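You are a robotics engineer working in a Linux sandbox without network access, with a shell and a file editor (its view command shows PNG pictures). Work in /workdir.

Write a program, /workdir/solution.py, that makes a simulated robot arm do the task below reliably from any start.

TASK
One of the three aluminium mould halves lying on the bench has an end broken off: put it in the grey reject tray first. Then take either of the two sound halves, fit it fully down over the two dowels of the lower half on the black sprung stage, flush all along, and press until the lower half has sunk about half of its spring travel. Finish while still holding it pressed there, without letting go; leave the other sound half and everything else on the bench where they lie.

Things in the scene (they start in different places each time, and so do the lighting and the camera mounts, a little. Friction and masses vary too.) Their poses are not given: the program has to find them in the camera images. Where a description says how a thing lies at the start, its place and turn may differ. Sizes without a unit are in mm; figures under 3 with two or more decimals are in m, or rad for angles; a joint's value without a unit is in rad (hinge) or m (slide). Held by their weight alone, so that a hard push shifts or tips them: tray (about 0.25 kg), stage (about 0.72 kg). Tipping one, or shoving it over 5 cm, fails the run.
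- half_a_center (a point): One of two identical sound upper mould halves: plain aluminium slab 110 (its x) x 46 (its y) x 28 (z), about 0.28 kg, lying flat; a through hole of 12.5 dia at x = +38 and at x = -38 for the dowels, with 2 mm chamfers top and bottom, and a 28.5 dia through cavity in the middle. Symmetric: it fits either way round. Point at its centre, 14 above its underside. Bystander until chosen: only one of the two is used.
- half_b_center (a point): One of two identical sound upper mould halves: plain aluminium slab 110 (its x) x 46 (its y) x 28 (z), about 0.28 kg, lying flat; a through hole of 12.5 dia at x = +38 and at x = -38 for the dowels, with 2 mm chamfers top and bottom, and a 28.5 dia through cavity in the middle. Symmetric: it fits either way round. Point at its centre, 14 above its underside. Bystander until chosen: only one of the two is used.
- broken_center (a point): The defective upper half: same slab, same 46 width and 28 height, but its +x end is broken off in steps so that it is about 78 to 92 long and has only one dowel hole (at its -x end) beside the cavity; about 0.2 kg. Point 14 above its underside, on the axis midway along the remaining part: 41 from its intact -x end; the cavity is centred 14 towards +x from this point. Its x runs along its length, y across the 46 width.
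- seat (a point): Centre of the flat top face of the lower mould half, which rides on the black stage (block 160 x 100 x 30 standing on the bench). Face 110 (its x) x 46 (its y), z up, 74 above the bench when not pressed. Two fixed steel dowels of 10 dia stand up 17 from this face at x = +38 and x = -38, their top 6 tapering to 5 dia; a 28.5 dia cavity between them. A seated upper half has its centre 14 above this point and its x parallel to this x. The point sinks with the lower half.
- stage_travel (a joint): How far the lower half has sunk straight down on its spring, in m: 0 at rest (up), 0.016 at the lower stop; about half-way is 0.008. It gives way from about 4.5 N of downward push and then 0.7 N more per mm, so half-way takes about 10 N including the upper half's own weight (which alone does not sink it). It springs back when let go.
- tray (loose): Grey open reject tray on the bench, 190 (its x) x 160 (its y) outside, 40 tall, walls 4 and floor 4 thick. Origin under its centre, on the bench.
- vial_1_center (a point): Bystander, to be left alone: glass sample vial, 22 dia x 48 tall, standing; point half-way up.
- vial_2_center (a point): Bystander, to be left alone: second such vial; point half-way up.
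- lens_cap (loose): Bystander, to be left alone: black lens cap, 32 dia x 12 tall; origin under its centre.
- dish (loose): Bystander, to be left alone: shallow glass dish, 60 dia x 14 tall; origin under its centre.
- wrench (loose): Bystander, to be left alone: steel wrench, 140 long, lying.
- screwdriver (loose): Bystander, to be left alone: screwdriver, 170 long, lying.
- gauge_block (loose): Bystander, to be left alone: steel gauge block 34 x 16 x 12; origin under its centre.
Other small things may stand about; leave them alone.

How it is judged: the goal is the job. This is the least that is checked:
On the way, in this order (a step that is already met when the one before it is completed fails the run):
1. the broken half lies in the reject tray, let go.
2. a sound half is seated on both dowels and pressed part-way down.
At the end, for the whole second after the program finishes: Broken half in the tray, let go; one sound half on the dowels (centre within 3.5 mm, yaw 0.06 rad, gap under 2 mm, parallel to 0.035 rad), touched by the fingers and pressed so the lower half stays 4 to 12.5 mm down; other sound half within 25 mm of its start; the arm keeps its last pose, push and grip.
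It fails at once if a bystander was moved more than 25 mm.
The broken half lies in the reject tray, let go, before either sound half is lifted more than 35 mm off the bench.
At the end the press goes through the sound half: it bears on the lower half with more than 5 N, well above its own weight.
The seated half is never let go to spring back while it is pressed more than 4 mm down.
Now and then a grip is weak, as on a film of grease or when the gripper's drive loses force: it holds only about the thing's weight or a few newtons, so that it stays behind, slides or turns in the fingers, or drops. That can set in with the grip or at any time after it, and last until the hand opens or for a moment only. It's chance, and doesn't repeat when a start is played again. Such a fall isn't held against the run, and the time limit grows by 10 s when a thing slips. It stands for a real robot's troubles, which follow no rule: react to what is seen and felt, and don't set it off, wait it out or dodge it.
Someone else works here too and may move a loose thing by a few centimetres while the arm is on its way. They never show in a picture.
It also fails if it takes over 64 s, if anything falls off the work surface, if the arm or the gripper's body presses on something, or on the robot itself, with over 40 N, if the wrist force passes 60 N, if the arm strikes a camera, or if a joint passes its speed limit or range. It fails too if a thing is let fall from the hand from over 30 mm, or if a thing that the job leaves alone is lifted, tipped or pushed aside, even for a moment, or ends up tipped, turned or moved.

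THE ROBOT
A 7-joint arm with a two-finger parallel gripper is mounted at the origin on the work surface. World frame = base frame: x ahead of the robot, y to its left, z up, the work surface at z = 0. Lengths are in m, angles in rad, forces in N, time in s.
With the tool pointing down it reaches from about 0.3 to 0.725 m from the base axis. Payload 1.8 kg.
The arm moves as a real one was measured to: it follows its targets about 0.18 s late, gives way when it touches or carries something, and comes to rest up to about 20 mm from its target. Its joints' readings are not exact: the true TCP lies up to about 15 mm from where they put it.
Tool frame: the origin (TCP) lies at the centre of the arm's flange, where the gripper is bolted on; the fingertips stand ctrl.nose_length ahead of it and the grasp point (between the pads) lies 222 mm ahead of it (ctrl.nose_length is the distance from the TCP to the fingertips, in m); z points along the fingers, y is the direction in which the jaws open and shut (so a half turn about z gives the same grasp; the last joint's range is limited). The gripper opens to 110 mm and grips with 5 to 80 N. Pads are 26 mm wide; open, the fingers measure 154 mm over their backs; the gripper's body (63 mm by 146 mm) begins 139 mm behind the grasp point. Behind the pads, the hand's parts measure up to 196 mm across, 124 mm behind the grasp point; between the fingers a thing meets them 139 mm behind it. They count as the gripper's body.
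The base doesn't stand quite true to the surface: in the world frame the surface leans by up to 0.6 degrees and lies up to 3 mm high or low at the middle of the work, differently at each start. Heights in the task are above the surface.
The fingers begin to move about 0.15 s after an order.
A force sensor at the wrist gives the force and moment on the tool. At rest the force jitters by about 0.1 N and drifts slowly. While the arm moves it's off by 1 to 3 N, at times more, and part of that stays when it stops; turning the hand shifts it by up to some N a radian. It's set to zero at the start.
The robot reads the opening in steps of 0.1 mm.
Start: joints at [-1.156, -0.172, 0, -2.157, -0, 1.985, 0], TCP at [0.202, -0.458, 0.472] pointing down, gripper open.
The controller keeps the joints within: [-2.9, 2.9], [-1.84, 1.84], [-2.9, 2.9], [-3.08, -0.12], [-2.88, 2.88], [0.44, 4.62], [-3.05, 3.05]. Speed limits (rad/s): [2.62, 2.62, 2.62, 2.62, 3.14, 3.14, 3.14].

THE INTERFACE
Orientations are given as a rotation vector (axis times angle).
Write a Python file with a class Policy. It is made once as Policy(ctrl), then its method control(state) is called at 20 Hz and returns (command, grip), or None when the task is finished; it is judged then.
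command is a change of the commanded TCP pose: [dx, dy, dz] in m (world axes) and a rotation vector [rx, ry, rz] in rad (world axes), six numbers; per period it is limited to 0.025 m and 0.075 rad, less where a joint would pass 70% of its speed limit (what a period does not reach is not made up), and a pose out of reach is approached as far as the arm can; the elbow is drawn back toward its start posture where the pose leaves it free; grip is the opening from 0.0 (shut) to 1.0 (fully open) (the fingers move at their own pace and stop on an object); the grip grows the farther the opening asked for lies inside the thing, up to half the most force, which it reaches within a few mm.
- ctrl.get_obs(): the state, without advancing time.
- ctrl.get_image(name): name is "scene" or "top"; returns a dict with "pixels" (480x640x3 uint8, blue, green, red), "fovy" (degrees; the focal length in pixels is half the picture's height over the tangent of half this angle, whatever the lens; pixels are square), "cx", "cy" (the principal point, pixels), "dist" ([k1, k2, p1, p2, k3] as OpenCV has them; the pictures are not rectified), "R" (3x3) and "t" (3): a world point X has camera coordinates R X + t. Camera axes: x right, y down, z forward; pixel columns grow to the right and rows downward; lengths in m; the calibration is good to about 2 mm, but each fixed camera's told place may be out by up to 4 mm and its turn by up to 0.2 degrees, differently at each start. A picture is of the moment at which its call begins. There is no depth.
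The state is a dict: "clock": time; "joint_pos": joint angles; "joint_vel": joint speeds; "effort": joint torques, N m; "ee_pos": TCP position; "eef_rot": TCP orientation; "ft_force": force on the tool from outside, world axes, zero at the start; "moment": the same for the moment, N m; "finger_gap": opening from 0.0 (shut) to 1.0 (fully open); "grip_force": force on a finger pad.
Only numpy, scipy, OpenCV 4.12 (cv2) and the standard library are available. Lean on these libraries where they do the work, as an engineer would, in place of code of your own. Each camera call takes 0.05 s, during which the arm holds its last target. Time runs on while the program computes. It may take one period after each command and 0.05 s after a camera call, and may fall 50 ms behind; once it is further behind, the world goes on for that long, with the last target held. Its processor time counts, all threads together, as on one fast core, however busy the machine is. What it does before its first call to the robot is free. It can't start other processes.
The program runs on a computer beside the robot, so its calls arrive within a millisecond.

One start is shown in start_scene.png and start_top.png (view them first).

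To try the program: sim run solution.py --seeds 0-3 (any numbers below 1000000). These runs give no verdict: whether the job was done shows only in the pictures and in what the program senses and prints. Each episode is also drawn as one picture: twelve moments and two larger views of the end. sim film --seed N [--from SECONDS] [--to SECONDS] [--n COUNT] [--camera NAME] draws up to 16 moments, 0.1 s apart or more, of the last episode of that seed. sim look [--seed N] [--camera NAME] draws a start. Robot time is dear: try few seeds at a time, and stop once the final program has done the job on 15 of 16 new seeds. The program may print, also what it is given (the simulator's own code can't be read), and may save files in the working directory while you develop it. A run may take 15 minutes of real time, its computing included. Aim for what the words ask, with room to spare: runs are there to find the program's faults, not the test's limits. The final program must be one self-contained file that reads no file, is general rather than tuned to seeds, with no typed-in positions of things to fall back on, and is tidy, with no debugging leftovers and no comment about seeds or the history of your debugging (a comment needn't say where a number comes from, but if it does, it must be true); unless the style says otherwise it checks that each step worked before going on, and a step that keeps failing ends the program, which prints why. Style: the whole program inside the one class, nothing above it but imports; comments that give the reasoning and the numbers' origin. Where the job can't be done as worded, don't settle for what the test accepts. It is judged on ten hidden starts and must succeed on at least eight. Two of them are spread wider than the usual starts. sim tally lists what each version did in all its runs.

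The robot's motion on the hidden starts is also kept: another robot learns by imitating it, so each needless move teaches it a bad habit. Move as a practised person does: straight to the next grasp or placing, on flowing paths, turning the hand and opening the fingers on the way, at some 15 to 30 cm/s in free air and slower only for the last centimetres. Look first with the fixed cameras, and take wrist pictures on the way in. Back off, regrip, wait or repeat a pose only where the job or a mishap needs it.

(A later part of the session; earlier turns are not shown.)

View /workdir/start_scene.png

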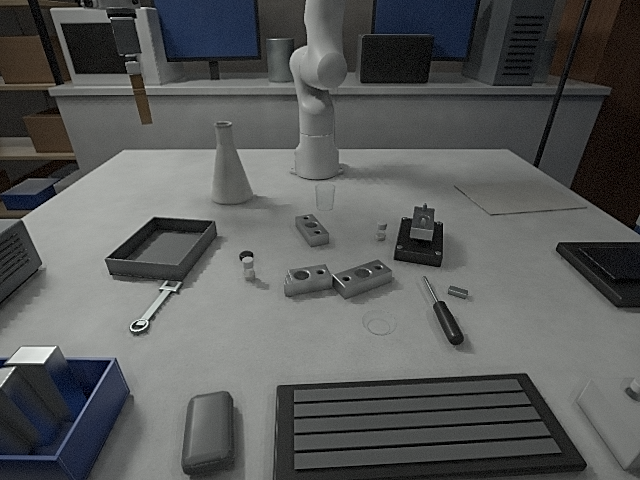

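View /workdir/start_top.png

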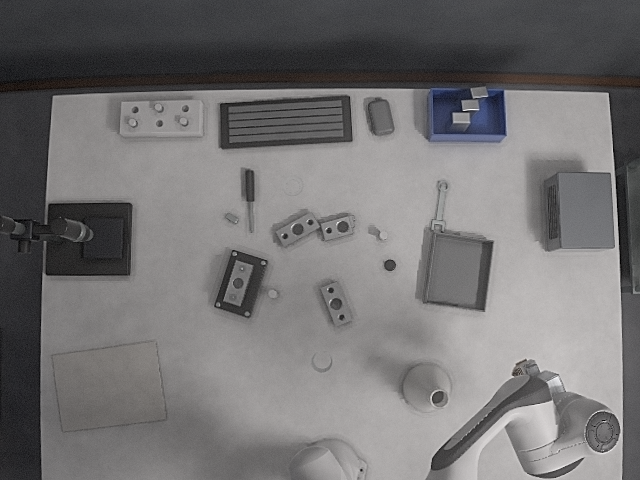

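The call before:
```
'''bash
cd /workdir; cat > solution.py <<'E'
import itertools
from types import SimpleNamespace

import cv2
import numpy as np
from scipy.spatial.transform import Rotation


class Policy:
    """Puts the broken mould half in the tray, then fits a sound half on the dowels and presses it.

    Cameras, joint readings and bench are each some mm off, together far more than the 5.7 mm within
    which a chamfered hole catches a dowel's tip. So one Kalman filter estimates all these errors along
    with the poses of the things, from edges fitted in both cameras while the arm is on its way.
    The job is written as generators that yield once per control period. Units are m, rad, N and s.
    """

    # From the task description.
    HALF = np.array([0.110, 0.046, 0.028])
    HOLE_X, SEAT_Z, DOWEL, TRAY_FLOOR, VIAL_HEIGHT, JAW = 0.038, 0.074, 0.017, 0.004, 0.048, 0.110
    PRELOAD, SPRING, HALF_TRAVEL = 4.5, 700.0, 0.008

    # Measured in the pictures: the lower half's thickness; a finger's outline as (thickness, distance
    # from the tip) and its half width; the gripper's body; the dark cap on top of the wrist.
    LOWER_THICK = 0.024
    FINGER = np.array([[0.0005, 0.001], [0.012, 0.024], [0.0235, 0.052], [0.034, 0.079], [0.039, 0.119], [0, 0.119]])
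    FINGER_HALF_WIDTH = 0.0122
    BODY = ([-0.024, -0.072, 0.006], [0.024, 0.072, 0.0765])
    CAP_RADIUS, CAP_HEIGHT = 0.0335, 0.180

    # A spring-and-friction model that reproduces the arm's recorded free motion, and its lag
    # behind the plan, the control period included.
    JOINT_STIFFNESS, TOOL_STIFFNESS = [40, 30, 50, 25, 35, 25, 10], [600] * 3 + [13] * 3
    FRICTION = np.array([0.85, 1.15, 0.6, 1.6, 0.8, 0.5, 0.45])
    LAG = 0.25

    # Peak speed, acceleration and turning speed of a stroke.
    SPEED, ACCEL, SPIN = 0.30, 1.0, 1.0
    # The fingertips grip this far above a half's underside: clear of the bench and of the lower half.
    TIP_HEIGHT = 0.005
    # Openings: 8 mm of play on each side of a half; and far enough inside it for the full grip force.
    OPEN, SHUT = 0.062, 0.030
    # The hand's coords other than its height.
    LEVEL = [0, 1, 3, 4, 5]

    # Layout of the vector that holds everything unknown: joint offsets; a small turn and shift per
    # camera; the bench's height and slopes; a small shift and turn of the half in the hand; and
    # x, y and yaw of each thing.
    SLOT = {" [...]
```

View /workdir/pics/a.png

```text
0 0.86 [100, 100, 100] half_b {'top'} [1.38 0.91 0.98 1.05 1.32 1.1  0.82 0.67 0.82 1.06]
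1 0.78 [100, 73, 100] half_b {'top'} [1.46 0.97 0.82 0.8  0.88 1.31 1.02 0.98 1.   1.36]
2 0.74 [96, 84, 100] half_b {'top'} [1.42 1.07 0.92 1.04 1.02 1.22 0.87 0.91 0.8  1.36]
3 0.72 [100, 100, 100] half_b {'top'} [1.41 0.99 1.39 0.97 1.33 1.   1.1  0.92 0.8  1.05]
4 0.74 [60, 100, 100] half_a {'top'} [1.48 1.02 1.01 0.99 1.01 1.29 1.1  1.69 1.56 1.22]
5 0.80 [100, 100, 100] half_b {'top'} [1.44 0.97 1.   1.   1.01 1.13 0.81 0.81 0.88 1.26]
6 0.75 [70, 100, 100] half_a {'top'} [1.22 1.   0.88 0.92 0.97 0.94 1.55 1.43 1.44 1.52]
7 0.86 [69, 100, 85] half_a {'top'} [1.48 1.03 1.23 1.37 1.29 1.13 0.95 0.78 0.96 1.28]
8 0.86 [100, 100, 100] half_b {'top'} [1.67 0.97 1.29 1.04 0.95 1.12 0.51 0.83 0.82 1.27]
9 0.77 [100, 100, 100] half_a {'top'} [1.42 0.95 0.86 1.17 0.86 1.24 0.78 0.83 1.03 1.37]
10 0.74 [100, 100, 58] half_a {'top'} [1.28 0.91 0.94 0.91 1.11 1.08 0.77 0.78 0.73 1.19]
11 0.71 [53, 100, 100] half_a {'top'} [1.56 1.05 1.16 0.99 0.94 1.17 1.41 1.03 1.68 1.36]
12 0.82 [100, 100, 100] half_b {'top'} [1.62 0.8  1.1  1.35 1.23 0.91 0.7  0.95 0.61 0.78]
13 0.77 [100, 100, 100] half_a {'top'} [1.43 0.75 0.91 1.13 1.03 1.13 0.97 0.98 1.07 0.82]
14 0.68 [62, 100, 63] half_a {'top'} [1.45 0.88 0.96 0.74 0.85 1.12 1.02 0.83 0.81 0.9 ]
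15 0.75 [100, 100, 43] half_a {'top'} [1.29 0.81 1.29 1.11 0.92 1.35 1.13 1.08 0.88 1.15]
```

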